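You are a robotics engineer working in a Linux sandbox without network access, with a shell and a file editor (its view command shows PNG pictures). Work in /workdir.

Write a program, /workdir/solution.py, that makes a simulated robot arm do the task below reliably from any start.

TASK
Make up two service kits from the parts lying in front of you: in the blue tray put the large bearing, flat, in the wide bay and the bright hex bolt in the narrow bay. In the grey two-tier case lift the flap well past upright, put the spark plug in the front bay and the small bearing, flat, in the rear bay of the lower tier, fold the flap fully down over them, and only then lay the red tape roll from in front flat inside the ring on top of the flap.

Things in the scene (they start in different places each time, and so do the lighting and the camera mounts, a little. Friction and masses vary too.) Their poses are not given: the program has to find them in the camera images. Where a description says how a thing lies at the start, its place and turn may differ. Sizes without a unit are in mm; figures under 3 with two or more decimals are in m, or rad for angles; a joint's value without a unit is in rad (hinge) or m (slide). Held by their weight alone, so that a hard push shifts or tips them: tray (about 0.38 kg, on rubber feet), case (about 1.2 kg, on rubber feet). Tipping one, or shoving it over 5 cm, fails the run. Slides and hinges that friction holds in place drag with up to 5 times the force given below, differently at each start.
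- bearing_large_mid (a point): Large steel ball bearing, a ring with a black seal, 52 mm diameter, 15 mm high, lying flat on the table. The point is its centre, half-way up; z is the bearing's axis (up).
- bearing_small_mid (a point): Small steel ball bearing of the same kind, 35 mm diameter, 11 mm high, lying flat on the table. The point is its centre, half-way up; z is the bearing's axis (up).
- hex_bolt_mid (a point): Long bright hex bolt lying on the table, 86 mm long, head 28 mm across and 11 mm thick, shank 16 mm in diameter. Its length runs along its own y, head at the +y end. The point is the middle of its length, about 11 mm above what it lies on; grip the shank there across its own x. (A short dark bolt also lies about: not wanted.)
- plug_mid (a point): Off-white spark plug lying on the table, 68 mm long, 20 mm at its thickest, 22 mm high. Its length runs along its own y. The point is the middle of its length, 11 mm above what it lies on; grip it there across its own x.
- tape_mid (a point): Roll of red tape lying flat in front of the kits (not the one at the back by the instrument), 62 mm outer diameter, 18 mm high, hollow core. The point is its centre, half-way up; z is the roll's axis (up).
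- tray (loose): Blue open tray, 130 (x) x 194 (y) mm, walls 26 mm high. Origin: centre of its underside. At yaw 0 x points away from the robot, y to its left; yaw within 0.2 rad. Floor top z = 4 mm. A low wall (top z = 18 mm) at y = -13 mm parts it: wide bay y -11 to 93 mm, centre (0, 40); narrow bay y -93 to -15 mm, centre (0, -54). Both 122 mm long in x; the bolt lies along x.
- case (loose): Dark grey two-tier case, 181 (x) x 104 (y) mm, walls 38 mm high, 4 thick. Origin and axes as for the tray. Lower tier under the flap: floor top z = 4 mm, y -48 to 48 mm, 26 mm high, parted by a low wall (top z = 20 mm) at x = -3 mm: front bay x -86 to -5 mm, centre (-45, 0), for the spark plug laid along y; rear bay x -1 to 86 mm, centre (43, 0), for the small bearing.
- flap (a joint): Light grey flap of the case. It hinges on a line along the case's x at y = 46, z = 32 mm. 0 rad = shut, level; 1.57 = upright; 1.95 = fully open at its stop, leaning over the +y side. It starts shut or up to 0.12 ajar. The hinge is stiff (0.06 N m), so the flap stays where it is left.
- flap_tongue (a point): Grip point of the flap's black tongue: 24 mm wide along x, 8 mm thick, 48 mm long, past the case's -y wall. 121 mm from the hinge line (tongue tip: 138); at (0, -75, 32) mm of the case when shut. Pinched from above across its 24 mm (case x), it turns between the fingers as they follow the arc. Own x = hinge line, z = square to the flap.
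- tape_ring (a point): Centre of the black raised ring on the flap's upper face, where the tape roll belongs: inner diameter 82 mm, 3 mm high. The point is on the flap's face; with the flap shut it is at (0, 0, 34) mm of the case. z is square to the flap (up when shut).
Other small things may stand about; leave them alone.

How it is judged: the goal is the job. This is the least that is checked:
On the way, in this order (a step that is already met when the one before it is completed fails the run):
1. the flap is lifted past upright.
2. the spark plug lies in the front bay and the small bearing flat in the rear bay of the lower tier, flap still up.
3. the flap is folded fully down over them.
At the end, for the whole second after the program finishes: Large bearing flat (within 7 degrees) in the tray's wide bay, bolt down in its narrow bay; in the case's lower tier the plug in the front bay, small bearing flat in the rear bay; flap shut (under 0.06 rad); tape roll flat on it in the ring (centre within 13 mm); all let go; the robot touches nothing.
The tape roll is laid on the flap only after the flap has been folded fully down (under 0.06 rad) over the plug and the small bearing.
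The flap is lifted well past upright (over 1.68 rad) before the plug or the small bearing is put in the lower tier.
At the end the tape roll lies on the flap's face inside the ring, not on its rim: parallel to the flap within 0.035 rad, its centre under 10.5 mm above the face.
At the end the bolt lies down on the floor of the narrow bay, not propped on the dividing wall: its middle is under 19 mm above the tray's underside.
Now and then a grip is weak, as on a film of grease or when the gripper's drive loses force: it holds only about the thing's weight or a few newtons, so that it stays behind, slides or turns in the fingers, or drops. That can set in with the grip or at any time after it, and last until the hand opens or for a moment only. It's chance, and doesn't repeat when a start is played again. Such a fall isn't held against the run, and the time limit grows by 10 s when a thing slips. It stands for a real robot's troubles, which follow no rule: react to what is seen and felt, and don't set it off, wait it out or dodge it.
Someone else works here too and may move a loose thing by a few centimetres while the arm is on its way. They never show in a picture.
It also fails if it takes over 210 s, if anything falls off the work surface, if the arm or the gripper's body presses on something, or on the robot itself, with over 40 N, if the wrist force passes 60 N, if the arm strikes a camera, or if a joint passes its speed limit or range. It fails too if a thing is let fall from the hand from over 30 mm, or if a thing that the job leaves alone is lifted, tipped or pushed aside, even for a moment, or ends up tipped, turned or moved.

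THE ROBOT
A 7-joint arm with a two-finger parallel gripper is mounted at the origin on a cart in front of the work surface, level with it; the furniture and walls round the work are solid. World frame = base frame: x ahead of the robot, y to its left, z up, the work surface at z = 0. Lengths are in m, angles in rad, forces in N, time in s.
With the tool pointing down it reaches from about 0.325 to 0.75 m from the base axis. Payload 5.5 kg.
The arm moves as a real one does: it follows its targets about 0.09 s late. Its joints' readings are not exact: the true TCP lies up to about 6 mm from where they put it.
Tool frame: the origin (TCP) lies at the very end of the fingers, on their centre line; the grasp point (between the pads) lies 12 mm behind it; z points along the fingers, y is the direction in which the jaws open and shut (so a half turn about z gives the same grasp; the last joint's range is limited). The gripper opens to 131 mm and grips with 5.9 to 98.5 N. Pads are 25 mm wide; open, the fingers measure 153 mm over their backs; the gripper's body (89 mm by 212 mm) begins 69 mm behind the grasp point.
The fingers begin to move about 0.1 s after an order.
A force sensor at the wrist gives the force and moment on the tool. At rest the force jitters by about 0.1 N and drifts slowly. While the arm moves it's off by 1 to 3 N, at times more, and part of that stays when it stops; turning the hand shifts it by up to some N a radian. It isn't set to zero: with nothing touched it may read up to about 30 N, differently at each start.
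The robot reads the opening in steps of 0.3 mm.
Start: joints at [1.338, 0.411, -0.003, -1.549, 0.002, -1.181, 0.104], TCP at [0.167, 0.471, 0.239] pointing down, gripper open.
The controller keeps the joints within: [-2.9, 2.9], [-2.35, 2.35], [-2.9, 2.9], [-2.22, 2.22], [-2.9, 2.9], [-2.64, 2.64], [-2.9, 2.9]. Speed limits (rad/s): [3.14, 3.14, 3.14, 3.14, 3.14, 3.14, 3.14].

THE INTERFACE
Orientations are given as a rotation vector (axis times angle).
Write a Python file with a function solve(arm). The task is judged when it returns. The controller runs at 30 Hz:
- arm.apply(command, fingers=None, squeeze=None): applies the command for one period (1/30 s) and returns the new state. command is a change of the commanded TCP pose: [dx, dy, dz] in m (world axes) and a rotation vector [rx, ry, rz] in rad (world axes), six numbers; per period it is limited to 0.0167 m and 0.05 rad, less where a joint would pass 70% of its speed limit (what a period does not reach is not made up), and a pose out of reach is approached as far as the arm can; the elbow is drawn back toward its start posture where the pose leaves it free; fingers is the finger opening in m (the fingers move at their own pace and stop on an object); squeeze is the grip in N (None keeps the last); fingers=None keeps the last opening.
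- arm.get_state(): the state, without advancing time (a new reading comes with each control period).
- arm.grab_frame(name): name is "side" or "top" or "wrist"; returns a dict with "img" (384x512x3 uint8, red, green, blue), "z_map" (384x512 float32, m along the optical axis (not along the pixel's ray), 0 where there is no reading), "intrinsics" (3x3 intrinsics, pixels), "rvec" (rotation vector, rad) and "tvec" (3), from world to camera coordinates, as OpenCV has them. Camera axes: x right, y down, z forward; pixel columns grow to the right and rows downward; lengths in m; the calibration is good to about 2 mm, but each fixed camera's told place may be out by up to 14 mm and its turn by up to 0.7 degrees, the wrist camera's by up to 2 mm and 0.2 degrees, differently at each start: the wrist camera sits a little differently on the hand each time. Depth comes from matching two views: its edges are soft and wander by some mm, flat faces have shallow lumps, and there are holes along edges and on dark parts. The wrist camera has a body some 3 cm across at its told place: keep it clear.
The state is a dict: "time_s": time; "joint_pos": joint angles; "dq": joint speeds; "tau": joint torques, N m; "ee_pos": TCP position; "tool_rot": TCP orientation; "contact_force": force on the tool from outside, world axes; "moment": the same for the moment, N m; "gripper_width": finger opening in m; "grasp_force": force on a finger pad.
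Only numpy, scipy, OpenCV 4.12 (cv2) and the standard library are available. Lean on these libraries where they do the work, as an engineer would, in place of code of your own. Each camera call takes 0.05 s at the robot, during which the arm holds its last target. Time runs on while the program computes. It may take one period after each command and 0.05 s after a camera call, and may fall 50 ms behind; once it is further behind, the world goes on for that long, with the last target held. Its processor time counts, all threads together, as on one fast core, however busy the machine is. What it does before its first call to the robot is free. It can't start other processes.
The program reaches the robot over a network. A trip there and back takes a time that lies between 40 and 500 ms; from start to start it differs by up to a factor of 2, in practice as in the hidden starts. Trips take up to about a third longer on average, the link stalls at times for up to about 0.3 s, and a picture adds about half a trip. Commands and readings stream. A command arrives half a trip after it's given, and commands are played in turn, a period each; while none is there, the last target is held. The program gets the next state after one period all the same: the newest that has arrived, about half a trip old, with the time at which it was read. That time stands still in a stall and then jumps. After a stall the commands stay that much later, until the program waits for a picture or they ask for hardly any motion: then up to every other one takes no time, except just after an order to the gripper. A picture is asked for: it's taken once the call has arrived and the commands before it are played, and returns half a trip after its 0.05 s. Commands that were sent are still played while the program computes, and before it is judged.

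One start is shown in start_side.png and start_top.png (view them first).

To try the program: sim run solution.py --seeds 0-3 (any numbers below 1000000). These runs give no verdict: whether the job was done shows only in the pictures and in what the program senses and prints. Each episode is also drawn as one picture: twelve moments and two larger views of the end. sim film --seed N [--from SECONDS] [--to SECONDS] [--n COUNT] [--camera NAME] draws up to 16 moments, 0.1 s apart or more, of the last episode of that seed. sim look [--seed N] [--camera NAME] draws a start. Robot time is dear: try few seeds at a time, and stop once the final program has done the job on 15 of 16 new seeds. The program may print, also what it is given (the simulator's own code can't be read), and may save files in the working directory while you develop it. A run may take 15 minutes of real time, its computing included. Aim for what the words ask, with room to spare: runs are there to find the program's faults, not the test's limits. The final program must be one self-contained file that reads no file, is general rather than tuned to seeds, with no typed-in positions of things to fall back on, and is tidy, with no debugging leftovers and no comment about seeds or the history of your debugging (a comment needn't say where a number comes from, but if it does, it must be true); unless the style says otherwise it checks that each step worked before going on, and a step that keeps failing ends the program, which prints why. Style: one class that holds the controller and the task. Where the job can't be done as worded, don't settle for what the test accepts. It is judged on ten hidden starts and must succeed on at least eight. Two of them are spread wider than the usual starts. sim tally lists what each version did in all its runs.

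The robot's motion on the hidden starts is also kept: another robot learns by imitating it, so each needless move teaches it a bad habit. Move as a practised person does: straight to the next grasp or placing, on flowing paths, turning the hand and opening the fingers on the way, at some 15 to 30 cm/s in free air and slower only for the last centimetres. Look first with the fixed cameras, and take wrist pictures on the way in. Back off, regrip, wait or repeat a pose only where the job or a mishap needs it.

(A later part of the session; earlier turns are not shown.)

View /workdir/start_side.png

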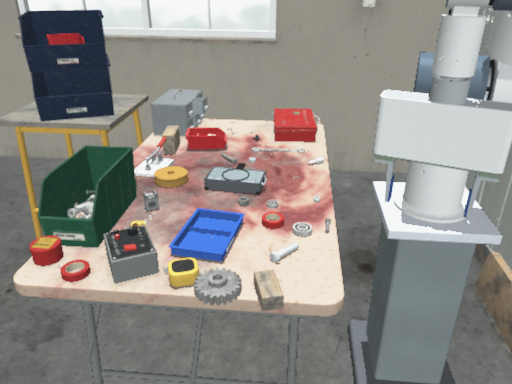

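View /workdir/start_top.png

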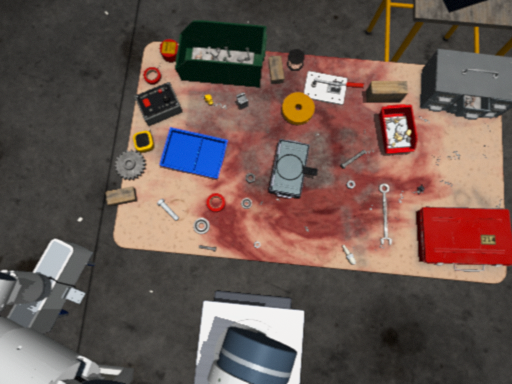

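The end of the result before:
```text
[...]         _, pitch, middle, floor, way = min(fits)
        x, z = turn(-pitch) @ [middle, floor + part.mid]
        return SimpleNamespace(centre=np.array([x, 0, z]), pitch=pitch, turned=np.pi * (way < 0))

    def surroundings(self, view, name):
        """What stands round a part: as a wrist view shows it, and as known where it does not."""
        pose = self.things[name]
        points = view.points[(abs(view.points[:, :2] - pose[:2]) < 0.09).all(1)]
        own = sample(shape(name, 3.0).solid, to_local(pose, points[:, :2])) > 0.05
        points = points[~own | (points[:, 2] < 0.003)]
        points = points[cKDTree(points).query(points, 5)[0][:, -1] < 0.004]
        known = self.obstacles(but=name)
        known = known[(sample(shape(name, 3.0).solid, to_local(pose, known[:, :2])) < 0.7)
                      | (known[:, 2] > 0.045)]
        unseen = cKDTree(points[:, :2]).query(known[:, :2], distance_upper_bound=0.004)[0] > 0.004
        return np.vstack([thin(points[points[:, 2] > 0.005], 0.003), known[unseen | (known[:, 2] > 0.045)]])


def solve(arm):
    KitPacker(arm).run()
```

```bash
cd /workdir && cat -n solution.py | sed -n 1,560p
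```

```bash
cd /workdir && cat -n solution.py | sed -n 560,1100p
```

```text
     1	"""Make up two service kits: a blue tray and a two-tier case with a flap.
     2	
     3	The top camera finds everything roughly; a wrist picture on the way in to each grasp and
     4	placing gives the exact pose, and one more as the fingers open checks the result. Things are
     5	recognised by matching their height profiles to the depth picture.
     6	
     7	A thing's pose is (x, y, yaw). A hand pose is (x, y, height above the table, yaw, pitch); the
     8	hand frame has its origin at the TCP, z up the fingers, x towards the wrist camera and y along
     9	the jaws. The bolt and the plug lie along their own x, heavy end at +x.
    10	"""
    11	from functools import lru_cache
    12	from itertools import product
    13	from types import SimpleNamespace
    14	
    15	import cv2
    16	import numpy as np
    17	from scipy import ndimage
    18	from scipy.optimize import least_squares
    19	from scipy.spatial import cKDTree
    20	from scipy.spatial.transform import Rotation
    21	
    22	MM = 1e-3
    23	RATE = 30
    24	UP = np.array([0, 0, 1.0, 0, 0])
    25	HAND_TO_TOOL = Rotation.from_euler("x", np.pi)
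    26	
    27	# Shapes in mm. Rings: inner radius, outer radius, height. Seals: radii of the inner race, the
    28	# black seal and the outer race. Rods: cylinders as (from x, to x, radius, height of the axis).
    29	RINGS = {"large bearing": (9.5, 26, 15), "small bearing": (5.5, 17.5, 11),
    30	         "tape roll": (18.5, 31, 18)}
    31	SEALS = {"large bearing": (12, 17.5, 23), "small bearing": (6.5, 11, 15.5)}
    32	RODS = {"bolt": [(-43, -18, 8, 8.7), (-18, 7, 8, 10), (7, 32, 8, 11.3), (32, 43, 13, 12.5)],
    33	        "plug": [(-34, -22, 4, 9), (-22, -1, 6, 9), (-1, 15, 10, 10), (15, 27, 9, 9.5),
    34	                 (27, 34, 7, 9.5)]}
    35	KITS = ("case", "tray")
    36	LOWER_TIER = ("plug", "small bearing")
    37	
    38	# width: between the jaws; mid: height of the centre; tip: fingertip height for the grasp;
    39	# lean: most the hand may pitch; holds: grasp points along the part's x, best first;
    40	# spot: its place in the kit; play: how far from there it may lie; along: a rod's yaw in the kit.
    41	# The survey looks for them in this order, the most distinct first.
    42	PARTS = {
    43	    "tape roll": SimpleNamespace(
    44	        width=0.062, length=0.062, mid=0.009, tip=0.007, lean=0.0, holds=(0,),
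    45	        kit="case", spot=(0, 0), play=(0.007, 0.007), along=None),
    46	    "large bearing": SimpleNamespace(
    47	        width=0.052, length=0.052, mid=0.0075, tip=0.004, lean=0.3, holds=(0,),
    48	        kit="tray", spot=(0, 0.040), play=(0.037, 0.028), along=None),
    49	    "bolt": SimpleNamespace(
    50	        width=0.016, length=0.086, mid=0.0105, tip=0.004, lean=0.5,
    51	        holds=(0.004, 0.016, -0.014, -0.032),
    52	        kit="tray", spot=(0, -0.054), play=(0.025, 0.030), along=0.0),
    53	    "plug": SimpleNamespace(
    54	        width=0.020, length=0.068, mid=0.010, tip=0.004, lean=0.64,
    55	        holds=(0.004, 0.016, 0.026, -0.006),
    56	        kit="case", spot=(-0.045, -0.002), play=(0.033, 0.040), along=np.pi / 2),
    57	    "small bearing": SimpleNamespace(
    58	        width=0.035, length=0.035, mid=0.0055, tip=0.0035, lean=0.3, holds=(0,),
    59	        kit="case", spot=(0.043, -0.004), play=(0.028, 0.037), along=None),
    60	}
    61	
    62	HINGE_Y, HINGE_Z = 0.046, 0.032
    63	TONGUE_RADIUS, TONGUE_WIDTH, TONGUE_BITE = 0.121, 0.024, 0.010
    64	FLAP_OPEN, FLAP_SHUT = 1.91, -0.05          # aims: the tongue lags a little in the fingers
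    65	
    66	START = np.array([0.167, 0.471, 0.239])     # the controller's target before the first command
    67	REACH = (0.30, 0.80)                        # where things are looked for, from the base axis
    68	SHOULDER_HEIGHT, HAND_LENGTH = 0.355, 0.384
    69	STRETCH = (0.375, 0.77)                     # usable distance from the shoulder to the wrist
    70	WRIST_RANGE = 2.55                          # hand yaw either side of the arm's own direction
    71	PAD_TOP = 0.0495                            # height of the pads' upper edge in the hand frame
    72	HOVER = 0.085                               # fingertip height for the wrist pictures
    73	SPEED, ARC_SPEED, TOUCH_SPEED, FEEL_SPEED = 0.27, 0.125, 0.045, 0.025
    74	TURN_SPEED = 1.3
    75	SQUEEZE, TONGUE_SQUEEZE, LOOSE_SQUEEZE = 35.0, 10.0, 8.0
    76	BUMP_FORCE = 12.0
    77	TONGUE_GIVE = 0.0005                        # m/s of radius per newton
    78	TRIES = 5
    79	
    80	
    81	def turn(angle):
    82	    c, s = np.cos(angle), np.sin(angle)
    83	    return np.array([[c, -s], [s, c]])
    84	
    85	
    86	def to_local(pose, xy):
    87	    return (np.asarray(xy) - pose[:2]) @ turn(pose[2])
    88	
    89	
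    90	def to_world(pose, xy):
    91	    return np.asarray(xy) @ turn(pose[2]).T + pose[:2]
    92	
    93	
    94	def hand_axes(pose):
    95	    return Rotation.from_euler("ZY", np.asarray(pose)[..., 3:5])
    96	
    97	
    98	def overreach(pose):
    99	    """How far hand poses would put the wrist outside the arm's usable range."""
   100	    pose = np.asarray(pose)
   101	    wrist = pose[..., :3] + hand_axes(pose).apply([0, 0, HAND_LENGTH])
   102	    stretch = np.linalg.norm(wrist - [0, 0, SHOULDER_HEIGHT], axis=-1)
   103	    return abs(stretch - np.clip(stretch, *STRETCH))
   104	
   105	
   106	@lru_cache(maxsize=None)
   107	def shape(name, blur=0.0):
   108	    """A thing seen from above, on a 1 mm grid about its origin: its height, its silhouette and
   109	    its footprint with a rim of table round it."""
   110	    if blur:
   111	        sharp = shape(name)
   112	        return SimpleNamespace(height=cv2.GaussianBlur(sharp.height, (0, 0), blur), area=sharp.area,
   113	                               solid=cv2.GaussianBlur(sharp.solid, (0, 0), blur))
   114	    x, y = np.mgrid[-140:141, -140:141].astype(float)
   115	    h = np.zeros_like(x)
   116	
   117	    def box(half_x, half_y):
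   118	        return (abs(x) <= half_x) & (abs(y) <= half_y)
   119	
   120	    if name in RINGS:
   121	        inner, outer, top = RINGS[name]
   122	        h[(np.hypot(x, y) >= inner) & (np.hypot(x, y) <= outer)] = top
   123	    elif name in RODS:
   124	        for start, end, radius, axis in RODS[name]:
   125	            on = (x >= start) & (x <= end) & (abs(y) <= radius)
   126	            h[on] = axis + np.sqrt(radius ** 2 - y[on] ** 2)
   127	    elif name == "tray":
   128	        h[box(67, 99)] = 26
   129	        h[box(60, 92)] = 4
   130	        h[box(60, 92) & (abs(y + 13) <= 2)] = 18
   131	    elif name == "case":
   132	        h[box(91, 52)] = 38
   133	        h[box(86, 47)] = 34
   134	        h[box(12, 92) & (y < -42)] = 36
   135	    else:
   136	        h[box(91, 52)] = 38
   137	        h[box(86, 47)] = 4
   138	        h[box(5, 47) & (x <= 0)] = 20
   139	        h[box(14, 52) & (y < -47)] = 28
   140	    area = ndimage.distance_transform_edt(~ndimage.binary_fill_holes(h > 0)) <= 7
   141	    half = int(np.hypot(x, y)[area].max()) + 1
   142	    crop = np.s_[140 - half:141 + half, 140 - half:141 + half]
   143	    return SimpleNamespace(height=np.float32(h[crop] * MM), solid=np.float32(h[crop] > 0),
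   144	                           area=np.float32(area[crop]))
   145	
   146	
   147	def sample(grid, xy):
   148	    """Values of a shape's grid at points given in the shape's own frame."""
   149	    index = np.moveaxis(np.asarray(xy) / MM + len(grid) // 2, -1, 0)
   150	    return ndimage.map_coordinates(grid, index, float, order=1)
   151	
   152	
   153	def height_range(name, xy):
   154	    """A shape's greatest and least height within 3 mm of points in its own frame."""
   155	    return [sample(spread(shape(name).height, np.ones((7, 7))), xy)
   156	            for spread in (cv2.dilate, cv2.erode)]
   157	
   158	
   159	def rasterise(points, corner, size, cell):
   160	    """Mean height of the points in each cell of a grid, and which cells hold any."""
   161	    index = np.rint((points[:, :2] - corner) / cell).astype(int)
   162	    inside = ((index >= 0) & (index < size)).all(1)
   163	    flat = np.ravel_multi_index(index[inside].T, size)
   164	    count = np.bincount(flat, minlength=np.prod(size))
   165	    height = np.bincount(flat, points[inside, 2], np.prod(size)) / np.maximum(count, 1)
   166	    return np.float32(height.reshape(size)), np.float32(count.reshape(size) > 0)
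   167	
   168	
   169	def thin(points, cell):
   170	    """The highest point of each cell of a horizontal grid."""
   171	    points = points[np.argsort(-points[:, 2])]
   172	    key = np.floor(points[:, :2] / cell) @ [4096, 1]
   173	    return points[np.unique(key, return_index=True)[1]]
   174	
   175	
   176	class KitPacker:
   177	    """The arm's controller and the kit-making task."""
   178	
   179	    def __init__(self, arm):
   180	        cv2.setNumThreads(1)
   181	        for name, blur in product([*PARTS, *KITS, "open case"], (1.5, 3.0)):
   182	            shape(name, blur)
   183	        self.arm = arm
   184	        self.state = arm.get_state()
   185	        x_axis = Rotation.from_rotvec(self.state["tool_rot"]).apply([1, 0, 0])
   186	        self.pose = np.r_[START, np.arctan2(x_axis[1], x_axis[0]), 0.0]    # as commanded
   187	        self.axes = hand_axes(self.pose)
   188	        self.mount = None               # the hand frame as the wrist camera sees it
   189	        self.opening = self.state["gripper_width"]
   190	        self.table = np.zeros(3)        # the table's plane in the arm's own coordinates
   191	        self.level = 0.0                # that plane's height under the hand
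   192	        self.things = {}                # name -> pose
   193	        self.rough = set()              # things that only the top camera has seen
   194	        self.top_errors = []            # wrist camera's places less the top camera's
   195	        self.top_shift = np.zeros(2)
   196	        self.clutter = np.empty((0, 3))
   197	        self.bare_spots = np.empty((0, 2))
   198	        self.flap = 0.0
   199	        self.held = None
   200	        self.grip = None                # the held part's centre, pitch and turn in the hand frame
   201	        self.last_held_at = None
   202	        self.dropped = None
   203	        self.packed = set()
   204	        self.rest_force = self.state["contact_force"]
   205	
   206	    # ------------------------------------------------------------------ the job
   207	
   208	    def run(self):
   209	        try:
   210	            self.find_mount()
   211	            self.survey()
   212	            self.transfer("large bearing")
   213	            self.transfer("bolt")
   214	            for name in LOWER_TIER:
   215	                if self.hemmed_in(name):
   216	                    self.transfer(name, aside=True)
   217	            self.swing_flap(FLAP_OPEN)
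   218	            for name in LOWER_TIER:
   219	                self.transfer(name)
   220	            self.swing_flap(FLAP_SHUT)
   221	            self.transfer("tape roll")
   222	            self.rise(0.08)
   223	            self.say("both kits are made up")
   224	        except RuntimeError as reason:
   225	            self.say(f"stopped: {reason}")
   226	
   227	    def say(self, text):
   228	        print(f"[{self.state['time_s']:5.1f} s] {text}")
   229	
   230	    def transfer(self, name, aside=False):
   231	        """Put a part in its place, or aside on bare table, fetching it again after a mishap."""
   232	        for attempt in range(TRIES):
   233	            view, seen = self.approach(name, careful=attempt > 0)
   234	            if self.in_place(name, seen) and not aside:
   235	                break
   236	            if self.flap > 1 and seen.floor == 0 and self.hemmed_in(name):
   237	                self.say(f"the open flap bars the way to the {name}")
   238	                self.swing_flap(FLAP_SHUT)
   239	                self.transfer(name, aside=True)
   240	                self.swing_flap(FLAP_OPEN)
   241	            elif self.pick(name, view, seen) and self.place(name, aside):
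   242	                break
   243	        else:
   244	            raise RuntimeError(f"the {name} is not in place after {TRIES} tries")
   245	        if not aside:
   246	            self.packed.add(name)
   247	        self.say(f"{name} {'set aside, clear of the flap' if aside else 'in place'}")
   248	
   249	    def approach(self, name, careful):
   250	        """Bring the hand over a part and locate it there with the wrist camera."""
   251	        wrong = []
   252	        for _ in range(2 * TRIES):
   253	            pose = self.things[name]
   254	            floor = self.floor_at(pose[:2])
   255	            if name == self.dropped:                      # take a wide view of where it fell
   256	                yaws = self.yaw_choices(pose[:2], None)
   257	                yaw = yaws[abs(yaws - self.pose[3]).argmin()]
   258	                hover, opening = np.r_[pose[:2], 0.13, yaw, 0], 0.09
   259	            else:
   260	                hover, opening, _ = self.plan_grasp(name, pose, floor, self.obstacles(but=name))
   261	                hover[2] = floor + HOVER
   262	            self.dropped = None
   263	            self.travel(hover, opening)
   264	            view = self.look()
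   265	            for kit in KITS:
   266	                if careful and np.hypot(*(self.things[kit][:2] - hover[:2])) < 0.13:
   267	                    self.locate_kit(view, kit)
   268	            seen = self.locate_part(view, name, 0.06) or self.locate_part(view, name, 0.2)
   269	            if seen is None:
   270	                self.say(f"the {name} is not where expected")
   271	                wrong.append(pose[:2])
   272	                self.search(name, wrong)
   273	                continue
   274	            self.update(name, seen.pose)
   275	            moved = np.hypot(*(seen.pose[:2] - pose[:2]))
   276	            if moved < (0.006 if careful else 0.05):      # a dropped part must have come to rest
   277	                return view, seen
   278	        raise RuntimeError(f"the {name} cannot be found")
   279	
   280	    def pick(self, name, view, seen):
   281	        """Go down from the picture's pose and close the fingers on a part."""
   282	        grasp, opening, room = self.plan_grasp(name, seen.pose, seen.floor + max(seen.lift, 0),
   283	                                               self.surroundings(view, name), seen.slope)
   284	        if room < 0.0005:
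   285	            self.say(f"no room for the fingers round the {name}")
   286	            return False
   287	        speed = SPEED
   288	        if room < (0.012 if abs(grasp[4] - self.pose[4]) > 0.2 else 0.005) or seen.lift > 0.004:
   289	            self.travel(grasp + 0.04 * UP, opening)       # a tight spot: line up, then feel the way
   290	            speed = FEEL_SPEED
< truncated lines 291-318 >
....045:
   319	                self.say("the flap has come ajar: the tape roll has to wait")
   320	                self.place(name, aside=True)
   321	                self.swing_flap(FLAP_SHUT)
   322	                return False
   323	            release = self.plan_release(name, spot)
   324	            if abs(release[4] + self.grip.pitch) > 0.12:       # let it pivot level as it touches down
   325	                self.fingers(0.0, LOOSE_SQUEEZE, 0.0)
   326	            if self.travel(release, land=0.04):
   327	                break
   328	            if self.grip_lost():
   329	                return self.note_drop(name)
   330	            self.say(f"the {name} met something on the way down")
   331	        else:
   332	            raise RuntimeError(f"the {name} cannot be set down")
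   333	        self.held = None
   334	        self.fingers(self.state["gripper_width"] + 0.016, None, 0.2)
   335	        centre = self.pose[:3] + self.axes.apply(self.grip.centre)
   336	        self.things[name] = np.r_[centre[:2], self.pose[3] + self.grip.turned]
   337	        seen = self.locate_part(self.look(level=False), name, 0.025, 0.3)
   338	        if seen is not None:
   339	            self.update(name, seen.pose)
   340	            if aside or self.in_place(name, seen):
   341	                return True
   342	        self.say(f"the {name} does not lie as it should")
   343	        return False
   344	
   345	    def note_drop(self, name):
   346	        """Remember where a part was lost; returns False, as the placing has failed."""
   347	        self.say(f"the {name} slipped from the fingers")
   348	        self.held, self.dropped = None, name
   349	        self.things[name][:2] = self.last_held_at
   350	        return False
   351	
   352	    def in_place(self, name, seen):
   353	        """Whether a part that has been seen lies flat in its place."""
   354	        part = PARTS[name]
   355	        off = to_local(self.things[part.kit], seen.pose[:2]) - part.spot
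   356	        right_tier = (seen.floor > 0.02) == (name == "tape roll")
   357	        flat = seen.lift < 0.004 and np.hypot(*seen.slope) < (0.15 if name in RODS else 0.07)
   358	        return bool((abs(off) < part.play).all() and right_tier and flat)
   359	
   360	    def swing_flap(self, goal):
   361	        """Pinch the tongue and follow its arc until the flap stands at the goal angle."""
   362	        def arrived():
   363	            return self.flap > 1.74 if goal > 1 else self.flap < 0.035
   364	
   365	        for attempt in range(TRIES):
   366	            hover = self.tongue_pose(self.flap) + 0.075 * UP
   367	            hover[2] = max(hover[2], 0.12)
   368	            self.travel(hover, TONGUE_WIDTH + 0.024)
   369	            view = self.look()
   370	            if attempt == 0:
   371	                view = self.find_kit(view, "case")
   372	            else:                                         # a half-open flap may hide the case
   373	                self.locate_kit(view, "case")
   374	            if self.update_flap(view) and arrived():
   375	                break
   376	            if not self.travel(self.tongue_pose(self.flap), land=0.035, but="case"):
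   377	                self.say("the fingers met something on the way down to the tongue")
   378	                continue
   379	            self.carry_tongue(goal)
   380	            view = self.look(level=False)
   381	            if self.flap > 1.4:
   382	                self.locate_kit(view, "case")
   383	            if not self.update_flap(view):                # left behind the hand, out of view
   384	                self.rise(0.22 - self.pose[2])
   385	                if not self.update_flap(self.look()):
   386	                    raise RuntimeError("the wrist camera does not show the flap")
   387	            if arrived():
   388	                break
   389	            self.say(f"the flap stayed behind at {self.flap:.2f} rad")
   390	        else:
   391	            raise RuntimeError(f"the flap does not reach {goal:.2f} rad")
   392	        self.say(f"flap {'open' if goal > 1 else 'shut'} at {self.flap:.2f} rad")
   393	
   394	    def carry_tongue(self, goal):
   395	        """Pinch the tongue, take it round to an angle and let go. The arc's radius gives way to
   396	        the force along the flap, held slightly inward so that the case stays on its feet."""
   397	        def steepness(angle):
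   398	            return np.interp(angle, (1.05, 1.6), (0, 1))
   399	
   400	        self.rest_force = self.state["contact_force"]
   401	        self.fingers(0.0, TONGUE_SQUEEZE, 0.3)
   402	        arc = np.array([[TONGUE_RADIUS * angle, 0, 0] for angle in np.linspace(self.flap, goal, 60)])
   403	        give = 0.0
   404	        for angle in self.timed(arc, ARC_SPEED, arrive=True)[:, 0] / TONGUE_RADIUS:
   405	            force = self.state["contact_force"] - self.rest_force
   406	            outward = np.r_[turn(self.things["case"][2]) @ [0, -np.cos(angle)], np.sin(angle)]
   407	            excess = force @ outward - 8.0 * steepness(angle)
   408	            give = np.clip(give + TONGUE_GIVE * excess / RATE, -0.005, 0.005)
   409	            inward = 0.006 * max(steepness(angle) - steepness(self.flap), 0)
   410	            self.command(self.tongue_pose(angle, TONGUE_RADIUS + give - inward))
   411	            if self.state["gripper_width"] < TONGUE_WIDTH / 2 or self.bumped(30):
   412	                break
   413	        _, y = to_local(self.things["case"], self.state["ee_pos"][:2])
   414	        self.flap = max(np.arctan2(self.state["ee_pos"][2] - self.level + TONGUE_BITE - HINGE_Z,
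   415	                                   HINGE_Y - y), 0.0)             # until a picture tells better
   416	        self.fingers(TONGUE_WIDTH + 0.032, None, 0.2)
   417	
   418	    # ------------------------------------------------------------------ planning
   419	
   420	    def tongue_pose(self, angle, radius=TONGUE_RADIUS):
   421	        """Hand pose that holds the tongue, with the camera on the side away from the hinge."""
   422	        case = self.things["case"]
   423	        xy = to_world(case, [0, HINGE_Y - radius * np.cos(angle)])
   424	        z = HINGE_Z + radius * np.sin(angle) - TONGUE_BITE
   425	        return np.r_[xy, z, case[2] - np.pi / 2, 0.0]
   426	
   427	    def yaw_choices(self, xy, axis):
   428	        """Hand yaws within the wrist's range: along an axis, or any if there is none."""
   429	        yaws = (self.pose[3] + np.arange(-20, 21) * np.pi / 12 if axis is None
   430	                else axis + np.arange(-4, 5) * np.pi)
   431	        return yaws[abs(yaws - np.arctan2(xy[1], xy[0])) < WRIST_RANGE]
   432	
   433	    def cheapest(self, options, obstacles, wanted):
   434	        """Of (cost, hand pose, opening), the best once too little room is counted as a cost."""
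   435	        best = (np.inf, None, None, None)
   436	        for cost, pose, opening in sorted(options, key=lambda option: option[0]):
   437	            if cost >= best[0]:
   438	                break
   439	            room = self.clearance([pose, pose + 0.04 * UP], opening, obstacles)
   440	            between = hand_axes(pose).inv().apply(obstacles - pose[:3]) - [0, 0, 0.04]
   441	            if (abs(between) < (0.0125, opening / 2, 0.04)).all(1).sum() > 2:
   442	                room = min(room, 0.0)                     # the jaws would close on something else
   443	            cost += 10 * max(1 - room / wanted, 0) ** 2 + 10 * (room < 0.002)
   444	            cost += 1000 * overreach([pose, pose + HOVER * UP]).max()
   445	            if cost < best[0]:
   446	                best = (cost, pose, opening, room)
   447	        return best[1:]
   448	
   449	    def plan_grasp(self, name, pose, floor, obstacles, slope=(0, 0)):
   450	        """The hand pose and opening for a part that ask least turning and leave enough room."""
   451	        part = PARTS[name]
   452	        xy = pose[:2]
   453	        kit_yaw = self.things[part.kit][2]
   454	        leans = np.unique(np.array([-1, -0.5, 0, 0.5, 1]) * part.lean)
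   455	        options = []
   456	        for yaw, pitch, gap, hold in product(self.yaw_choices(xy, pose[2] if name in RODS else None),
   457	                                             leans, (0.011, 0.005), part.holds):
   458	            cost = (abs(yaw - self.pose[3]) + 5 * abs(pitch) + 1.5 * (gap < 0.01)
   459	                    + 120 * abs(hold - part.holds[0]))
   460	            if name in LOWER_TIER:                        # the hand must also fit beside the flap
   461	                if hold * np.cos(yaw - pose[2]) + 0.085 * np.sin(pitch) < -0.013:
   462	                    continue
   463	                cost += 0.9 * abs(yaw - (kit_yaw - np.pi / 2))
   464	            if np.hypot(*slope) > 0.1:                    # jaws on the level sides of a tilted part
   465	                cost += 15 * abs((turn(pose[2] - yaw) @ slope)[1])
   466	            tip = to_world(pose, [hold, 0]) - turn(yaw) @ [0.004 * np.sin(pitch), 0]
   467	            z = floor + part.tip + 0.010 * abs(np.sin(pitch))
   468	            options.append((cost, np.r_[tip, z, yaw, pitch], part.width + 2 * gap))
   469	        near = np.hypot(*(obstacles[:, :2] - xy).T) < np.where(obstacles[:, 2] > 0.045, 0.2, 0.08)
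   470	        return self.cheapest(options, obstacles[near & (obstacles[:, 2] > floor + 0.002)], 0.008)
   471	
   472	    def plan_release(self, name, spot):
   473	        """The hand pose that sets the held part level on its place, or on a given spot."""
   474	        part, grip = PARTS[name], self.grip
   475	        axis = None
   476	        if spot is None:
   477	            kit = self.things[part.kit]
   478	            spot = to_world(kit, part.spot)
   479	            axis = None if part.along is None else kit[2] + part.along
   480	        floor = self.floor_at(spot)
   481	        level = 0.0 if abs(grip.pitch) < 0.06 else np.clip(-grip.pitch, -0.65, 0.65)
   482	        options = []
   483	        for yaw, pitch in product(self.yaw_choices(spot, axis), {level, level / 2, 0.0}):
   484	            pose = np.r_[spot, floor + part.mid + 0.0015, yaw, pitch]
   485	            pose[:3] -= hand_axes(pose).apply(grip.centre)
   486	            pose[2] = max(pose[2], floor + 0.004 + 0.010 * abs(np.sin(pitch)))
   487	            cost = abs(yaw - self.pose[3]) + 10 * abs(pitch - level)
   488	            if self.flap > 1 and np.sin(yaw - self.things["case"][2]) > -0.9:
   489	                cost += 20                                # camera on the side away from the flap
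   490	            options.append((cost, pose, part.width + 0.016))
   491	        obstacles = self.obstacles(but=name)
   492	        near = np.hypot(*(obstacles[:, :2] - spot).T) < np.where(obstacles[:, 2] > 0.045, 0.2, 0.08)
   493	        return self.cheapest(options, obstacles[near & (obstacles[:, 2] > floor + 0.005)], 0.010)[0]
   494	
   495	    def hemmed_in(self, name):
   496	        """Whether the open flap leaves the hand no way to grasp a part."""
   497	        pose = self.things[name]
   498	        flap = self.flap_points(self.flap if self.flap > 1 else FLAP_OPEN)
   499	        room = self.plan_grasp(name, pose, self.floor_at(pose[:2]), flap)[2]
   500	        return room < (0.002 if self.flap > 1 else 0.005)
   501	
   502	    def free_spot(self):
   503	        """The nearest patch of bare table well away from the flap."""
   504	        spots = self.bare_spots + self.top_shift
   505	        room = cKDTree(self.obstacles(but=self.held)[:, :2]).query(spots)[0]
   506	        to_flap = cKDTree(self.flap_points(FLAP_OPEN)[:, :2]).query(spots)[0]
   507	        spots = spots[(room > 0.06) & (to_flap > 0.14)]
   508	        if not len(spots):
   509	            raise RuntimeError("no bare table to set a part aside on")
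   510	        return spots[np.hypot(*(spots - self.pose[:2]).T).argmin()]
   511	
   512	    def floor_at(self, xy):
   513	        """Height of what a part at this place lies on."""
   514	        if (abs(to_local(self.things["tray"], xy)) < (0.065, 0.097)).all():
   515	            return 0.004
   516	        local = to_local(self.things["case"], xy)
   517	        if (abs(local) < (0.090, 0.052)).all():
   518	            return 0.004 if self.flap > 0.3 else 0.034 + self.flap * (HINGE_Y - local[1])
   519	        return 0.0
   520	
   521	    def shape_name(self, name):
   522	        return "open case" if name == "case" and self.flap > 0.3 else name
   523	
   524	    def flap_points(self, angle):
   525	        """Points on the flap and its tongue at a given angle."""
   526	        x, r = np.mgrid[-88:89:8, 2:139:8].reshape(2, -1) * MM
   527	        x, r = np.array([x, r])[:, (r < 0.099) | (abs(x) < 0.017)]
   528	        xy = to_world(self.things["case"], np.c_[x, HINGE_Y - r * np.cos(angle)])
   529	        return np.c_[xy, HINGE_Z + r * np.sin(angle)]
   530	
   531	    def obstacles(self, but=None, tall=False):
   532	        """Points on everything that stands on the table."""
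   533	        clouds = [self.clutter + np.r_[self.top_shift, 0]]
   534	        for name, pose in self.things.items():
   535	            if name != but:
   536	                height = ndimage.maximum_filter(shape(self.shape_name(name)).height, 3)[::4, ::4]
   537	                cells = np.argwhere(height > 0.005)
   538	                xy = to_world(pose, (4 * cells - len(shape(self.shape_name(name)).height) // 2) * MM)
   539	                floor = 0.0 if name in KITS else self.floor_at(pose[:2])
   540	                clouds.append(np.c_[xy, floor + height[tuple(cells.T)]])
   541	        if but != "case":
   542	            clouds.append(self.flap_points(self.flap))
   543	        points = np.vstack(clouds)
   544	        return points[points[:, 2] > 0.045] if tall else points
   545	
   546	    def clearance(self, poses, opening, points, loaded=False):
   547	        """Least distance from the points to the hand, and to its load, over some hand poses."""
   548	        if not len(points):
   549	            return 1.0
   550	        poses = np.asarray(poses)
   551	        local = (points - poses[:, None, :3]) @ hand_axes(poses).as_matrix()
   552	        local[..., 1] = abs(local[..., 1])
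   553	        # centre, half size and the allowance it gets; all are symmetric about the hand's x-z plane
   554	        boxes = [((0, opening / 2 + 0.006, 0.04), (0.0125, 0.006, 0.04), 0.0),     # fingers
   555	                 ((0, 0, 0.19), (0.0445, 0.106, 0.109), 0.006),                    # body
   556	                 ((0.07, 0, 0.19), (0.028, 0.03, 0.028), 0.006)]                   # camera
   557	        if loaded:
   558	            along, across = abs(turn(self.grip.pitch)) @ [PARTS[self.held].length / 2, 0.012]
   559	            boxes.append((self.grip.centre * [1, 0, 1], (along, opening / 2, across), 0.0))
   560	        least = np.inf
```

```text
   560	        least = np.inf
   561	        for centre, half, allowance in boxes:
   562	            out = abs(local - centre) - half
   563	            deepest = out.max(-1).min()
   564	            gap = deepest if deepest < 0 else np.sqrt((np.maximum(out, 0) ** 2).sum(-1).min())
   565	            least = min(least, gap - allowance)
   566	        return least
   567	
   568	    def arch(self, start, end, opening, but):
   569	        """The shortest of a family of smooth curves between two hand poses that keeps clear."""
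   570	        span = end[:2] - start[:2]
   571	        distance = np.hypot(*span)
   572	        side = np.r_[-span[1], span[0], 0, 0, 0] / max(distance, MM)
   573	        t = np.linspace(0, 1, 41)[:, None]
   574	        curves = []
   575	        for lift, swerve in product((0, 0.03, 0.06, 0.1, 0.15, 0.21), (0, -0.08, 0.08, -0.16, 0.16)):
   576	            a, b = start + swerve * side, end + swerve * side
   577	            cruise = min(a[2], b[2]) + min(0.25 * distance, 0.06) + lift
   578	            a[2], b[2] = max(a[2], cruise), max(b[2], cruise)
   579	            curves.append((1 - t) ** 3 * start + 3 * t * (1 - t) * ((1 - t) * a + t * b) + t ** 3 * end)
   580	        loaded = self.held is not None
   581	        scale = (1, 1, 2 if loaded else 1)                # a load is carried low where it can be
   582	        curves.sort(key=lambda c: np.linalg.norm(np.diff(c[:, :3], axis=0) * scale, axis=1).sum())
   583	        points = self.obstacles(but=but or self.held)
   584	        points = points[points[:, 2] > min(start[2], end[2]) - 0.03]
   585	        points = points[cKDTree(curves[0][:, :2]).query(points[:, :2])[0] < 0.26]
   586	        points = thin(points, 0.008)
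   587	        wanted = min(0.018, self.clearance([start, end], opening, points, loaded) - 0.002)
   588	        allowed = overreach([start, end]).max() + 0.004
   589	        best = (-np.inf, curves[0])
   590	        for curve in curves:
   591	            if overreach(curve).max() > allowed or np.hypot(*curve[:, :2].T).min() < REACH[0]:
   592	                continue
   593	            room = self.clearance(curve[2:-2:2], opening, points, loaded)
   594	            if room >= wanted:
   595	                return curve
   596	            best = max(best, (room, curve), key=lambda option: option[0])
   597	        return best[1]
   598	
   599	    # ------------------------------------------------------------------ motion
   600	
   601	    def travel(self, goal, opening=None, land=0.0, but=None, speed=SPEED):
   602	        """Move to a hand pose in one sweep, leaving any contact and landing straight up and down.
   603	        Returns False if the held part is lost or the hand is stopped short."""
   604	        rise = 0.0 if land else self.rise_needed()
   605	        if not land:
   606	            goal = self.lifted_clear(goal, opening or self.opening)
   607	        start = self.pose + rise * UP
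   608	        end = goal + min(land, max(self.pose[2] - goal[2], 0)) * UP
   609	        width = PARTS[self.held].width if self.held else opening or self.opening
   610	        path = np.vstack([np.linspace(self.pose, start, 10), self.arch(start, end, width, but),
   611	                          np.linspace(end, goal, 10)])
   612	        if land and opening is not None:
   613	            self.fingers(opening, None, 0.0)
   614	        steps = self.timed(path, speed, leave=rise > 0, arrive=land > 0)
   615	        done = self.follow(steps, lambda: self.grip_lost() or (land and self.bumped(BUMP_FORCE)),
   616	                           opening, clear_at=min(start[2], steps[:, 2].max()) - 0.005)
   617	        if done or self.grip_lost():
   618	            return not self.grip_lost()
   619	        # Stopped by contact: take the pressure off, and accept it if it is the floor itself.
   620	        touch = self.pose.copy()
   621	        touch[2] = max(self.state["ee_pos"][2] - self.level + 0.001, touch[2])
   622	        self.follow(np.linspace(self.pose, touch, 5)[1:])
   623	        return touch[2] - goal[2] < 0.006
   624	
   625	    def rise(self, height):
   626	        self.follow(self.timed(np.linspace(self.pose, self.pose + height * UP, 20), leave=True))
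   627	
   628	    def rise_needed(self):
   629	        """How far the fingers must go straight up to be out from among things."""
   630	        points = self.obstacles(but=self.held)
   631	        near = points[np.hypot(*(points[:, :2] - self.pose[:2]).T) < 0.06, 2]
   632	        near = near[near < self.pose[2] + 0.045]
   633	        return max(max(near.max(initial=0), 0.02) + 0.016 - self.pose[2], 0.0)
   634	
   635	    def lifted_clear(self, pose, opening):
   636	        """A pose in the air, drawn within reach and raised to keep the hand off tall things."""
   637	        pose = pose.copy()
   638	        if np.hypot(*pose[:2]) > 0.55:
   639	            pose[:2] *= 1 - min(overreach(pose), 0.03) / np.hypot(*pose[:2])
   640	        points = self.obstacles(but=self.held, tall=True)
   641	        points = points[np.hypot(*(points[:, :2] - pose[:2]).T) < 0.2]
   642	        for lift in np.arange(0, 0.14, 0.02):
   643	            if self.clearance([pose + lift * UP], opening, points) > 0.012:
   644	                break
   645	        return pose + lift * UP
   646	
   647	    @staticmethod
   648	    def timed(path, speed=SPEED, leave=False, arrive=False):
   649	        """One pose per control period along a path, with smooth ramps, slow near contact."""
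   650	        step = np.diff(path, axis=0)
   651	        length = np.linalg.norm(step[:, :3], axis=1)
   652	        gone = np.cumsum(length) - length / 2
   653	        limit = np.full(len(step), speed)
   654	        if leave:
   655	            limit = np.minimum(limit, 2 * TOUCH_SPEED + 5 * gone)
   656	        if arrive:
   657	            limit = np.minimum(limit, TOUCH_SPEED + 3.5 * (length.sum() - gone))
   658	        duration = np.hypot(length / limit, np.linalg.norm(step[:, 3:], axis=1) / TURN_SPEED)
   659	        times = np.r_[0, np.cumsum(duration + 1e-9)]
   660	        ramp = 6
   661	        ticks = np.arange(1 - ramp, times[-1] * RATE + ramp + 1) / RATE
   662	        poses = np.column_stack([np.interp(ticks, times, column) for column in path.T])
   663	        window = np.hanning(2 * ramp + 3)[1:-1]
   664	        return ndimage.convolve1d(poses, window / window.sum(), axis=0, mode="nearest")
   665	
   666	    def follow(self, steps, alarm=lambda: False, opening=None, clear_at=0.0):
   667	        """Stream poses to the arm, braking on an alarm. The opening is set once high enough."""
   668	        self.rest_force = self.state["contact_force"]
   669	        for i, pose in enumerate(steps):
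   670	            if opening is not None and pose[2] >= clear_at:
   671	                self.opening = opening
   672	            self.command(pose)
   673	            if alarm():
   674	                if self.grip_lost() and i + 1 < len(steps):
   675	                    stride = steps[i + 1] - pose
   676	                    for share in (0.8, 0.6, 0.4, 0.2):
   677	                        self.command(self.pose + share * stride)
   678	                return False
   679	        return True
   680	
   681	    def command(self, pose, squeeze=None):
   682	        """One control period towards a hand pose."""
   683	        rotation = (hand_axes(pose) * self.axes.inv()).as_rotvec()
   684	        rotation /= max(np.linalg.norm(rotation) / 0.049, 1)
   685	        self.axes = Rotation.from_rotvec(rotation) * self.axes
   686	        self.state = self.arm.apply(np.r_[pose[:3] - self.pose[:3], rotation], self.opening, squeeze)
   687	        self.pose = np.array(pose)
   688	        if not self.grip_lost():
   689	            self.last_held_at = self.state["ee_pos"][:2]
   690	
   691	    def catch_up(self):
   692	        """If the arm stays short of its target, as at the end of its reach, go on from there."""
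   693	        def shortfall():
   694	            return self.pose[:3] + [0, 0, self.level] - self.state["ee_pos"]
   695	
   696	        if np.linalg.norm(shortfall()) > 0.007:
   697	            self.fingers(self.opening, None, 0.6)
   698	            if np.linalg.norm(shortfall()) > 0.005:
   699	                self.pose[:3] -= shortfall()
   700	                self.axes = Rotation.from_rotvec(self.state["tool_rot"]) * HAND_TO_TOOL
   701	
   702	    def fingers(self, opening, squeeze, wait):
   703	        """Order the fingers, and hold still for the time they need."""
   704	        self.opening = opening
   705	        for _ in range(max(round(wait * RATE), 1)):
   706	            self.command(self.pose, squeeze)
   707	
   708	    def grip_lost(self):
   709	        return self.held is not None and self.state["gripper_width"] < 0.5 * PARTS[self.held].width
   710	
   711	    def bumped(self, limit):
   712	        return np.linalg.norm(self.state["contact_force"] - self.rest_force) > limit
   713	
   714	    # ------------------------------------------------------------------ seeing
   715	
   716	    def picture(self, camera, stride):
   717	        """A frame, and its depth as world points without those that hang off steep edges."""
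   718	        frame = self.arm.grab_frame(camera)
   719	        self.state = self.arm.get_state()
   720	        depth, matrix = frame["z_map"], frame["intrinsics"]
   721	        good = depth > 0
   722	        if camera == "wrist":
   723	            frame = {**frame, "tvec": frame["tvec"] + (self.mount.shift if self.mount else 0)}
   724	            kernel = np.ones((3, 3), np.uint8)
   725	            spread = cv2.dilate(depth, kernel) - cv2.erode(np.where(good, depth, 9), kernel)
   726	            good &= spread < 0.04 * depth
   727	        v, u = np.array(np.nonzero(good[::stride, ::stride])) * stride
   728	        rays = np.c_[u, v, np.ones(len(u))] @ np.linalg.inv(matrix).T
   729	        axes = Rotation.from_rotvec(frame["rvec"]).as_matrix()
   730	        points = (rays * depth[v, u, None] - frame["tvec"]) @ axes
   731	        return SimpleNamespace(frame=frame, points=points, eye=-frame["tvec"] @ axes,
   732	                               axes=axes, pixels=(v // stride, u // stride))
   733	
   734	    @staticmethod
   735	    def fit_table(points, bands):
   736	        """The plane z = a x + b y + c through the table, by fits to ever narrower bands."""
   737	        points = points[abs(points[:, 2]) < 0.035][::4]
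   738	        rows = np.c_[points[:, :2], np.ones(len(points))]
   739	        plane = np.array([0, 0, np.percentile(points[:, 2], 40)])
   740	        for band in bands:
   741	            on = abs(points[:, 2] - rows @ plane) < band * MM
   742	            plane = np.linalg.lstsq(rows[on], points[on, 2], rcond=None)[0]
   743	        return plane
   744	
   745	    def overview(self):
   746	        """The top camera's view of the part of the table that is within reach."""
   747	        view = self.picture("top", 1)
   748	        x, y, z = view.points.T
   749	        points = view.points[(x > 0.2) & (np.hypot(x, y) < REACH[1] + 0.15) & (z > -0.04)]
   750	        view.plane = self.fit_table(points, (15, 10, 7, 5, 5))
   751	        points[:, 2] -= points[:, :2] @ view.plane[:2] + view.plane[2]
   752	        view.points, view.cell, view.blur = points, 0.004, 3.0
   753	        view.white = np.percentile(view.frame["img"][::4, ::4].min(2), 99)
   754	        return view
   755	
   756	    def find_mount(self):
   757	        """With the arm still, note where the hand is in the wrist camera's frame, and take the
   758	        error of the camera's told place from where it shows the blue finger pads."""
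   759	        view = self.picture("wrist", 1)
   760	        hand = (Rotation.from_rotvec(self.state["tool_rot"]) * HAND_TO_TOOL).as_matrix()
   761	        x, y, z = ((view.points - self.state["ee_pos"]) @ hand).T
   762	        red, _, blue = view.frame["img"][view.pixels].T
   763	        pads = ((blue > 1.5 * red) & (abs(x) < 0.02) & (abs(z - 0.028) < 0.035)
   764	                & (abs(abs(y) - self.opening / 2) < 0.01))
   765	        error = np.zeros(3)
   766	        if min((pads & (y > 0)).sum(), (pads & (y < 0)).sum()) > 300:
   767	            error = np.mean([(np.percentile(x[pad & (z < 0.03)], [3, 97]).mean(), np.median(y[pad]),
   768	                              np.percentile(z[pad], 98) - PAD_TOP)
   769	                             for pad in (pads & (y > 0), pads & (y < 0))], 0).clip(-0.005, 0.005)
   770	        shift = view.axes @ hand @ error
   771	        self.mount = SimpleNamespace(axes=view.axes @ hand, shift=shift,
   772	                                     tcp=view.axes @ (self.state["ee_pos"] - view.eye) + shift)
   773	
   774	    def look(self, level=True):
   775	        """The wrist camera's view, the hand left out; it also tells how high the table is."""
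   776	        view = self.picture("wrist", 2)
   777	        axes, tcp = view.axes.T @ self.mount.axes, view.eye + self.mount.tcp @ view.axes
   778	        self.catch_up()
   779	        local = (view.points - tcp) @ axes
   780	        x, y, z = local.T
   781	        beside = abs(y) - self.state["gripper_width"] / 2
   782	        hand = ((abs(x) < 0.02) & (abs(beside - 0.006) < 0.012) & (z > -0.005)
   783	                | (abs(x) < 0.05) & (z > 0.055))
   784	        load = (beside < 0.008) & (abs(x) < 0.08) & (z > -0.04) & (self.held is not None)
   785	        view.load = local[load & (beside < -0.004) & (z < 0.055)]
   786	        hidden = np.zeros(view.frame["z_map"][::2, ::2].shape, np.uint8)
   787	        hidden[view.pixels] = hand | load
   788	        points = view.points[cv2.dilate(hidden, np.ones((7, 7)))[view.pixels] == 0]
   789	        if level:
   790	            outside = np.ones(len(points), bool)
   791	            for kit, half in (("tray", (0.08, 0.11)), ("case", (0.11, 0.07))):
   792	                outside &= (abs(to_local(self.things[kit], points[:, :2])) > half).any(1)
   793	            self.table = self.fit_table(points[outside], (6, 4, 2.5, 1.5, 1.5))
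   794	            height = self.table @ np.r_[self.pose[:2], 1]
   795	            self.pose[2] += self.level - height
   796	            self.level = height
   797	        slope = self.table[:2] if level else self.table[:2] * 0.5
   798	        view.plane = np.r_[slope, self.level - slope @ self.pose[:2]]
   799	        points[:, 2] -= points[:, :2] @ view.plane[:2] + view.plane[2]
   800	        view.points, view.cell, view.blur = points, 0.003, 1.5
   801	        return view
   802	
   803	    @staticmethod
   804	    def match(view, points, name, centre, reach, yaws, count):
   805	        """The best few (pose, share of the shape's relief explained) within reach of a centre."""
   806	        model, cell = shape(name, view.blur), view.cell
   807	        half = int(len(model.height) // 2 * MM / cell) + 1
   808	        margin = np.ceil(np.broadcast_to(reach, 2) / cell).astype(int) + half
< truncated lines 250-299 >
...   score=1 - (error ** 2).sum() / max((expected ** 2).sum(), 1e-9))
   859	
   860	    @staticmethod
   861	    def colours(view, xy, height):
   862	        """The picture's colours at a 2-D array of places, at a height above the table."""
   863	        frame = view.frame
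   864	        points = np.dstack([xy, xy @ view.plane[:2] + view.plane[2] + height])
   865	        points = Rotation.from_rotvec(frame["rvec"]).apply(points.reshape(-1, 3)) + frame["tvec"]
   866	        pixels = points @ frame["intrinsics"].T
   867	        pixels = np.float32(pixels[:, :2] / pixels[:, 2:]).reshape(xy.shape)
   868	        return cv2.remap(frame["img"], pixels, None, cv2.INTER_CUBIC) + 1.0
   869	
   870	    def seal(self, view, name, pose, floor):
   871	        """How plainly, from 0 to 1, a bearing's dark seal shows between its races nearly all the
   872	        way round, and how white its outer race is."""
   873	        angles = np.linspace(0, 2 * np.pi, 16, endpoint=False)
   874	        circle = np.c_[np.cos(angles), np.sin(angles)] * MM
   875	        centres = pose[:2] + np.mgrid[-7:8, -7:8].reshape(2, -1).T[:, None] * MM
   876	        inner, seal, outer = (self.colours(view, centres + radius * circle, floor + RINGS[name][2] * MM)
   877	                              for radius in SEALS[name])
   878	        contrast = np.percentile(1 - seal.sum(-1) / np.minimum(inner.sum(-1), outer.sum(-1)), 30, axis=1)
   879	        return np.clip(6 * contrast.max(), 0, 1), np.median(outer[contrast.argmax()].min(-1))
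   880	
   881	    def likeness(self, view, name, pose, floor):
   882	        """How well the top camera's colours at a pose suit a thing, from about 0 to about 1."""
   883	        if name in SEALS:
   884	            plain, white = self.seal(view, name, pose, floor)
   885	            return plain + 2 * min(white / view.white - 0.55, 0.05)
   886	        model = shape(name)
   887	        top = floor + 0.8 * model.height.max()
   888	        cells = np.argwhere(cv2.erode(model.solid, np.ones((3, 3))))[::7] - len(model.solid) // 2
   889	        colour = np.median(self.colours(view, to_world(pose, cells * MM)[None], top)[0], 0)
   890	        if name == "tape roll":
   891	            return 1 - colour[1:].max() / colour[0]
   892	        if name == "tray":
   893	            return 1 - colour[0] / colour[2]
   894	        if name == "case":
   895	            return colour.min() / colour.max()
   896	        return colour.min() / view.white
   897	
   898	    def spot(self, view, points, name, wrong=()):
   899	        """The likeliest pose of a thing in the top camera's view, or None."""
   900	        yaws = ([0.0] if name in RINGS else np.arange(20) * np.pi / 10 if name in RODS
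   901	                else np.arange(-4, 5) * 0.1)
   902	        centre, reach = np.array([REACH[1] / 2 + 0.14, 0]), (REACH[1] / 2 - 0.14, 0.52)
   903	        best = (0.0, None)
   904	        for pose, score in self.match(view, points, name, centre, reach, yaws,
   905	                                      30 if name in SEALS else 10):
   906	            place = pose[:2] + self.top_shift
   907	            if score > 0.3 and REACH[0] < np.hypot(*place) < REACH[1] and all(
   908	                    np.hypot(*(place - other)) > 0.025 for other in wrong):
   909	                score += self.likeness(view, name, pose, 0.0 if name in KITS else self.floor_at(place))
   910	                best = max(best, (score, pose), key=lambda option: option[0])
   911	        if best[0] < 0.7:
   912	            return None
   913	        return self.refine(view, points, name, best[1]).pose
   914	
   915	    def survey(self):
   916	        """Find every thing with the top camera, and map what else stands about."""
   917	        view = self.overview()
   918	        points = view.points
   919	        corner, size, cell = np.array([0.2, -0.96]), (96, 240), 0.008
   920	        height, known = rasterise(points, corner, size, cell)
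   921	        lumps = cv2.GaussianBlur(ndimage.median_filter(height * (height < 0.012), 9), (0, 0), 1.5)
   922	        points[:, 2] -= ndimage.map_coordinates(lumps, ((points[:, :2] - corner) / cell).T, order=1)
   923	        for name in (*KITS, *PARTS):
   924	            pose = self.spot(view, points, name)
   925	            if pose is None:
   926	                raise RuntimeError(f"the top camera does not show the {name}")
   927	            self.things[name] = pose
   928	            self.rough.add(name)
   929	            points = points[sample(shape(name).area, to_local(pose, points[:, :2])) < 0.5]
   930	        bare = ndimage.binary_erosion((known > 0) & (height < 0.012), iterations=6)
   931	        spots = corner + np.argwhere(bare) * cell
   932	        self.bare_spots = spots[abs(np.hypot(*spots.T) - 0.5) < 0.1]
   933	        height, _ = rasterise(points, corner, size, cell)
   934	        height = np.where(ndimage.uniform_filter(height, 2) > 0.006, height, 0)
   935	        cells = np.argwhere(height > 0.007)
   936	        self.clutter = np.c_[corner + cells * cell, height[tuple(cells.T)]]
   937	
   938	    def search(self, name, wrong):
   939	        """Find a part again with the top camera, taking the arm out of its view if need be."""
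   940	        for bearing in np.roll([None, 0.75, -0.7], 1 - len(wrong)):
   941	            if bearing is not None:
   942	                self.travel(np.r_[turn(bearing) @ [0.5, 0], 0.15, bearing, 0])
   943	            view = self.overview()
   944	            shift = np.r_[self.top_shift, 0]
   945	            pose = self.spot(view, self.loose_points(view.points + shift, name) - shift, name, wrong)
   946	            if pose is not None:
   947	                self.things[name] = pose + shift
   948	                return
   949	        raise RuntimeError(f"no camera shows the {name}")
   950	
   951	    def update(self, name, pose):
   952	        """Take a pose from the wrist camera, and learn the top camera's error from it."""
   953	        if name in self.rough:
   954	            self.rough.remove(name)
   955	            error = pose[:2] - self.things[name][:2] + self.top_shift
   956	            if np.hypot(*error) < 0.035:
   957	                self.top_errors.append(error)
   958	                shift = np.median(self.top_errors, 0)
   959	                for other in self.rough:
   960	                    self.things[other][:2] += shift - self.top_shift
   961	                self.top_shift = shift
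   962	        for part in self.packed:
   963	            if PARTS[part].kit == name:
   964	                old, inside = self.things[name], self.things[part]
   965	                self.things[part] = np.r_[to_world(pose, to_local(old, inside[:2])),
   966	                                          inside[2] + pose[2] - old[2]]
   967	        self.things[name] = pose.copy()
   968	
   969	    def loose_points(self, points, name, floor=None):
   970	        """Points without the kits' walls and the packed parts. Their heights are from what is
   971	        under each, or for those that stand clear of it from the given floor."""
   972	        points = points[points[:, 2] < 0.075]
   973	        points = np.c_[points, points[:, 2]]
   974	        for kit in KITS:
   975	            local = to_local(self.things[kit], points[:, :2])
   976	            high, low = height_range(self.shape_name(kit), local)
   977	            wall = (high - low > 0.005) & (points[:, 2] < high + 0.004)
   978	            points[:, 2] -= low
   979	            if kit == "case" and self.flap > 0.3:
   980	                wall |= (abs(local[:, 0]) < 0.092) & (local[:, 1] > 0.04) & (points[:, 2] > 0.03)
   981	            elif kit == "case":
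   982	                points[:, 2] -= (low > 0.03) * self.flap * (HINGE_Y - local[:, 1])
   983	            points = points[~wall]
   984	        if floor is not None:
   985	            points[:, 2] = np.where(points[:, 2] > 0.004, points[:, 3] - floor, points[:, 2])
   986	        return self.without_packed(points[:, :3], but=name)
   987	
   988	    def without_packed(self, points, but=None):
   989	        for part in self.packed - {but}:
   990	            if self.flap > 0.3 or PARTS[part].kit == "tray":
   991	                local = to_local(self.things[part], points[:, :2])
   992	                points = points[sample(shape(part, 3.0).solid, local) < 0.1]
   993	        return points
   994	
   995	    def locate_part(self, view, name, reach, swing=np.pi):
   996	        """Find a part in a wrist view near where it is thought to be; None if it is not there."""
   997	        centre = self.things[name][:2]
   998	        points = view.points[(abs(view.points[:, :2] - centre) < reach + 0.06).all(1)]
   999	        yaws = [0.0] if name in RINGS else self.things[name][2] + np.arange(-swing, swing, 0.25)
  1000	        for pose, score in self.match(view, self.loose_points(points, name), name, centre, reach,
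  1001	                                      yaws, 3):
  1002	            if score < 0.3:
  1003	                break
  1004	            floor = self.floor_at(pose[:2])
  1005	            seen = self.refine(view, self.loose_points(points, name, floor), name, pose, tilted=True)
  1006	            seen.floor = floor
  1007	            # A rod on the table has to fit closely, as other bolts lie there too.
  1008	            lowest = seen.lift - np.hypot(*seen.slope) * PARTS[name].length / 2
  1009	            fits = seen.score > (0.85 if name in RODS and not floor else 0.68) and lowest > -0.0045
  1010	            if fits and (name not in SEALS or self.seal(view, name, seen.pose, floor + seen.lift)[0] > 0.5):
  1011	                return seen
  1012	        return None
  1013	
  1014	    def find_kit(self, view, name):
  1015	        """Locate a kit in a wrist view, or else in one from higher up; returns the view used."""
  1016	        if not self.locate_kit(view, name):
  1017	            self.travel(self.pose + 0.06 * UP)
  1018	            view = self.look()
  1019	            if not self.locate_kit(view, name, 0.11):
  1020	                raise RuntimeError(f"the wrist camera does not show the {name}")
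  1021	        return view
  1022	
  1023	    def locate_kit(self, view, name, reach=0.065):
  1024	        """Update a kit's pose from a wrist view. Returns False if it is not seen."""
  1025	        pose, model = self.things[name], self.shape_name(name)
  1026	        points = view.points[view.points[:, 2] < (0.07 if model == "case" else 0.044)]
  1027	        points[:, 2] = np.minimum(points[:, 2], 0.037)            # an ajar flap counts as shut
  1028	        yaws = pose[2] + np.arange(-4, 5) * 0.08
  1029	        pose, _ = self.match(view, points, model, pose[:2], reach, yaws, 1)[0]
  1030	        seen = self.refine(view, points, model, pose)
  1031	        # Points on the thin walls' sides may have any height, so judge the fit with some play.
  1032	        points = self.without_packed(points)
  1033	        local = to_local(seen.pose, points[:, :2])
  1034	        high, low = height_range(model, local)
  1035	        misfit = np.maximum(points[:, 2] - high, low - points[:, 2]) > 0.006
  1036	        raised = ((points[:, 2] > 0.012) | (low > 0.012)) & (sample(shape(model).area, local) > 0.5)
  1037	        if raised.sum() < 200 or misfit[raised].mean() > 0.3:
  1038	            return False
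  1039	        self.update(name, seen.pose)
  1040	        return True
  1041	
  1042	    def update_flap(self, view):
  1043	        """Take the flap's angle as the commonest bearing, from the hinge, of points on its face.
  1044	        Returns False if it is not in view."""
  1045	        x, y = to_local(self.things["case"], view.points[:, :2]).T
  1046	        out, up = HINGE_Y - y, view.points[:, 2] - HINGE_Z
  1047	        radius, bearing = np.hypot(out, up), np.arctan2(up, out)
  1048	        plate = (abs(x) < 0.075) & (radius > 0.04) & (radius < 0.085)
  1049	        tongue = (abs(x) < 0.009) & (radius > 0.105) & (radius < 0.134)
  1050	        on = (plate | tongue) & (bearing > -0.02) & (bearing < 2.1)
  1051	        if on.sum() < 60:
  1052	            return False
  1053	        eye = np.arctan2(view.eye[2] - HINGE_Z, HINGE_Y - to_local(self.things["case"], view.eye[:2])[1])
  1054	        half_thickness = np.where(tongue[on], 0.004, 0.002)
  1055	        angles = bearing[on] - np.sign(eye - bearing[on]) * half_thickness / radius[on]
  1056	        counts, edges = np.histogram(angles, np.arange(-0.2, 2.2, 0.04))
  1057	        mode = edges[np.convolve(counts, [1, 2, 1], "same").argmax()] + 0.02
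  1058	        self.flap = float(np.median(angles[abs(angles - mode) < 0.08]))
  1059	        return True
  1060	
  1061	    def measure_grip(self, view, name):
  1062	        """The held part's centre and pitch in the hand frame; None if too little shows."""
  1063	        part, relief = PARTS[name], shape(name).height
  1064	        points = view.load[abs(view.load[:, 1]) < (0.003 if name in RODS else 0.4 * part.width)]
  1065	        if len(points) < 20:
  1066	            return None
  1067	        points = points[::len(points) // 400 + 1]
  1068	        fits = []
  1069	        for pitch, way in product(np.arange(-1.2, 1.21, 0.04), (1, -1) if name in RODS else (1,)):
  1070	            x, z = (points[:, [0, 2]] @ turn(-pitch)).T
  1071	            middle = np.percentile(x, 99) - part.length / 2
  1072	            tops = sample(relief, np.c_[way * (x - middle), points[:, 1] * (name in RINGS)])
  1073	            floor = np.median(z - tops)
  1074	            fits.append((np.minimum(abs(z - tops - floor), 0.004).mean(), pitch, middle, floor, way))
  1075	        _, pitch, middle, floor, way = min(fits)
  1076	        x, z = turn(-pitch) @ [middle, floor + part.mid]
  1077	        return SimpleNamespace(centre=np.array([x, 0, z]), pitch=pitch, turned=np.pi * (way < 0))
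  1078	
  1079	    def surroundings(self, view, name):
  1080	        """What stands round a part: as a wrist view shows it, and as known where it does not."""
  1081	        pose = self.things[name]
  1082	        points = view.points[(abs(view.points[:, :2] - pose[:2]) < 0.09).all(1)]
  1083	        own = sample(shape(name, 3.0).solid, to_local(pose, points[:, :2])) > 0.05
  1084	        points = points[~own | (points[:, 2] < 0.003)]
  1085	        points = points[cKDTree(points).query(points, 5)[0][:, -1] < 0.004]
  1086	        known = self.obstacles(but=name)
  1087	        known = known[(sample(shape(name, 3.0).solid, to_local(pose, known[:, :2])) < 0.7)
  1088	                      | (known[:, 2] > 0.045)]
  1089	        unseen = cKDTree(points[:, :2]).query(known[:, :2], distance_upper_bound=0.004)[0] > 0.004
  1090	        return np.vstack([thin(points[points[:, 2] > 0.005], 0.003), known[unseen | (known[:, 2] > 0.045)]])
  1091	
  1092	
  1093	def solve(arm):
  1094	    KitPacker(arm).run()
```

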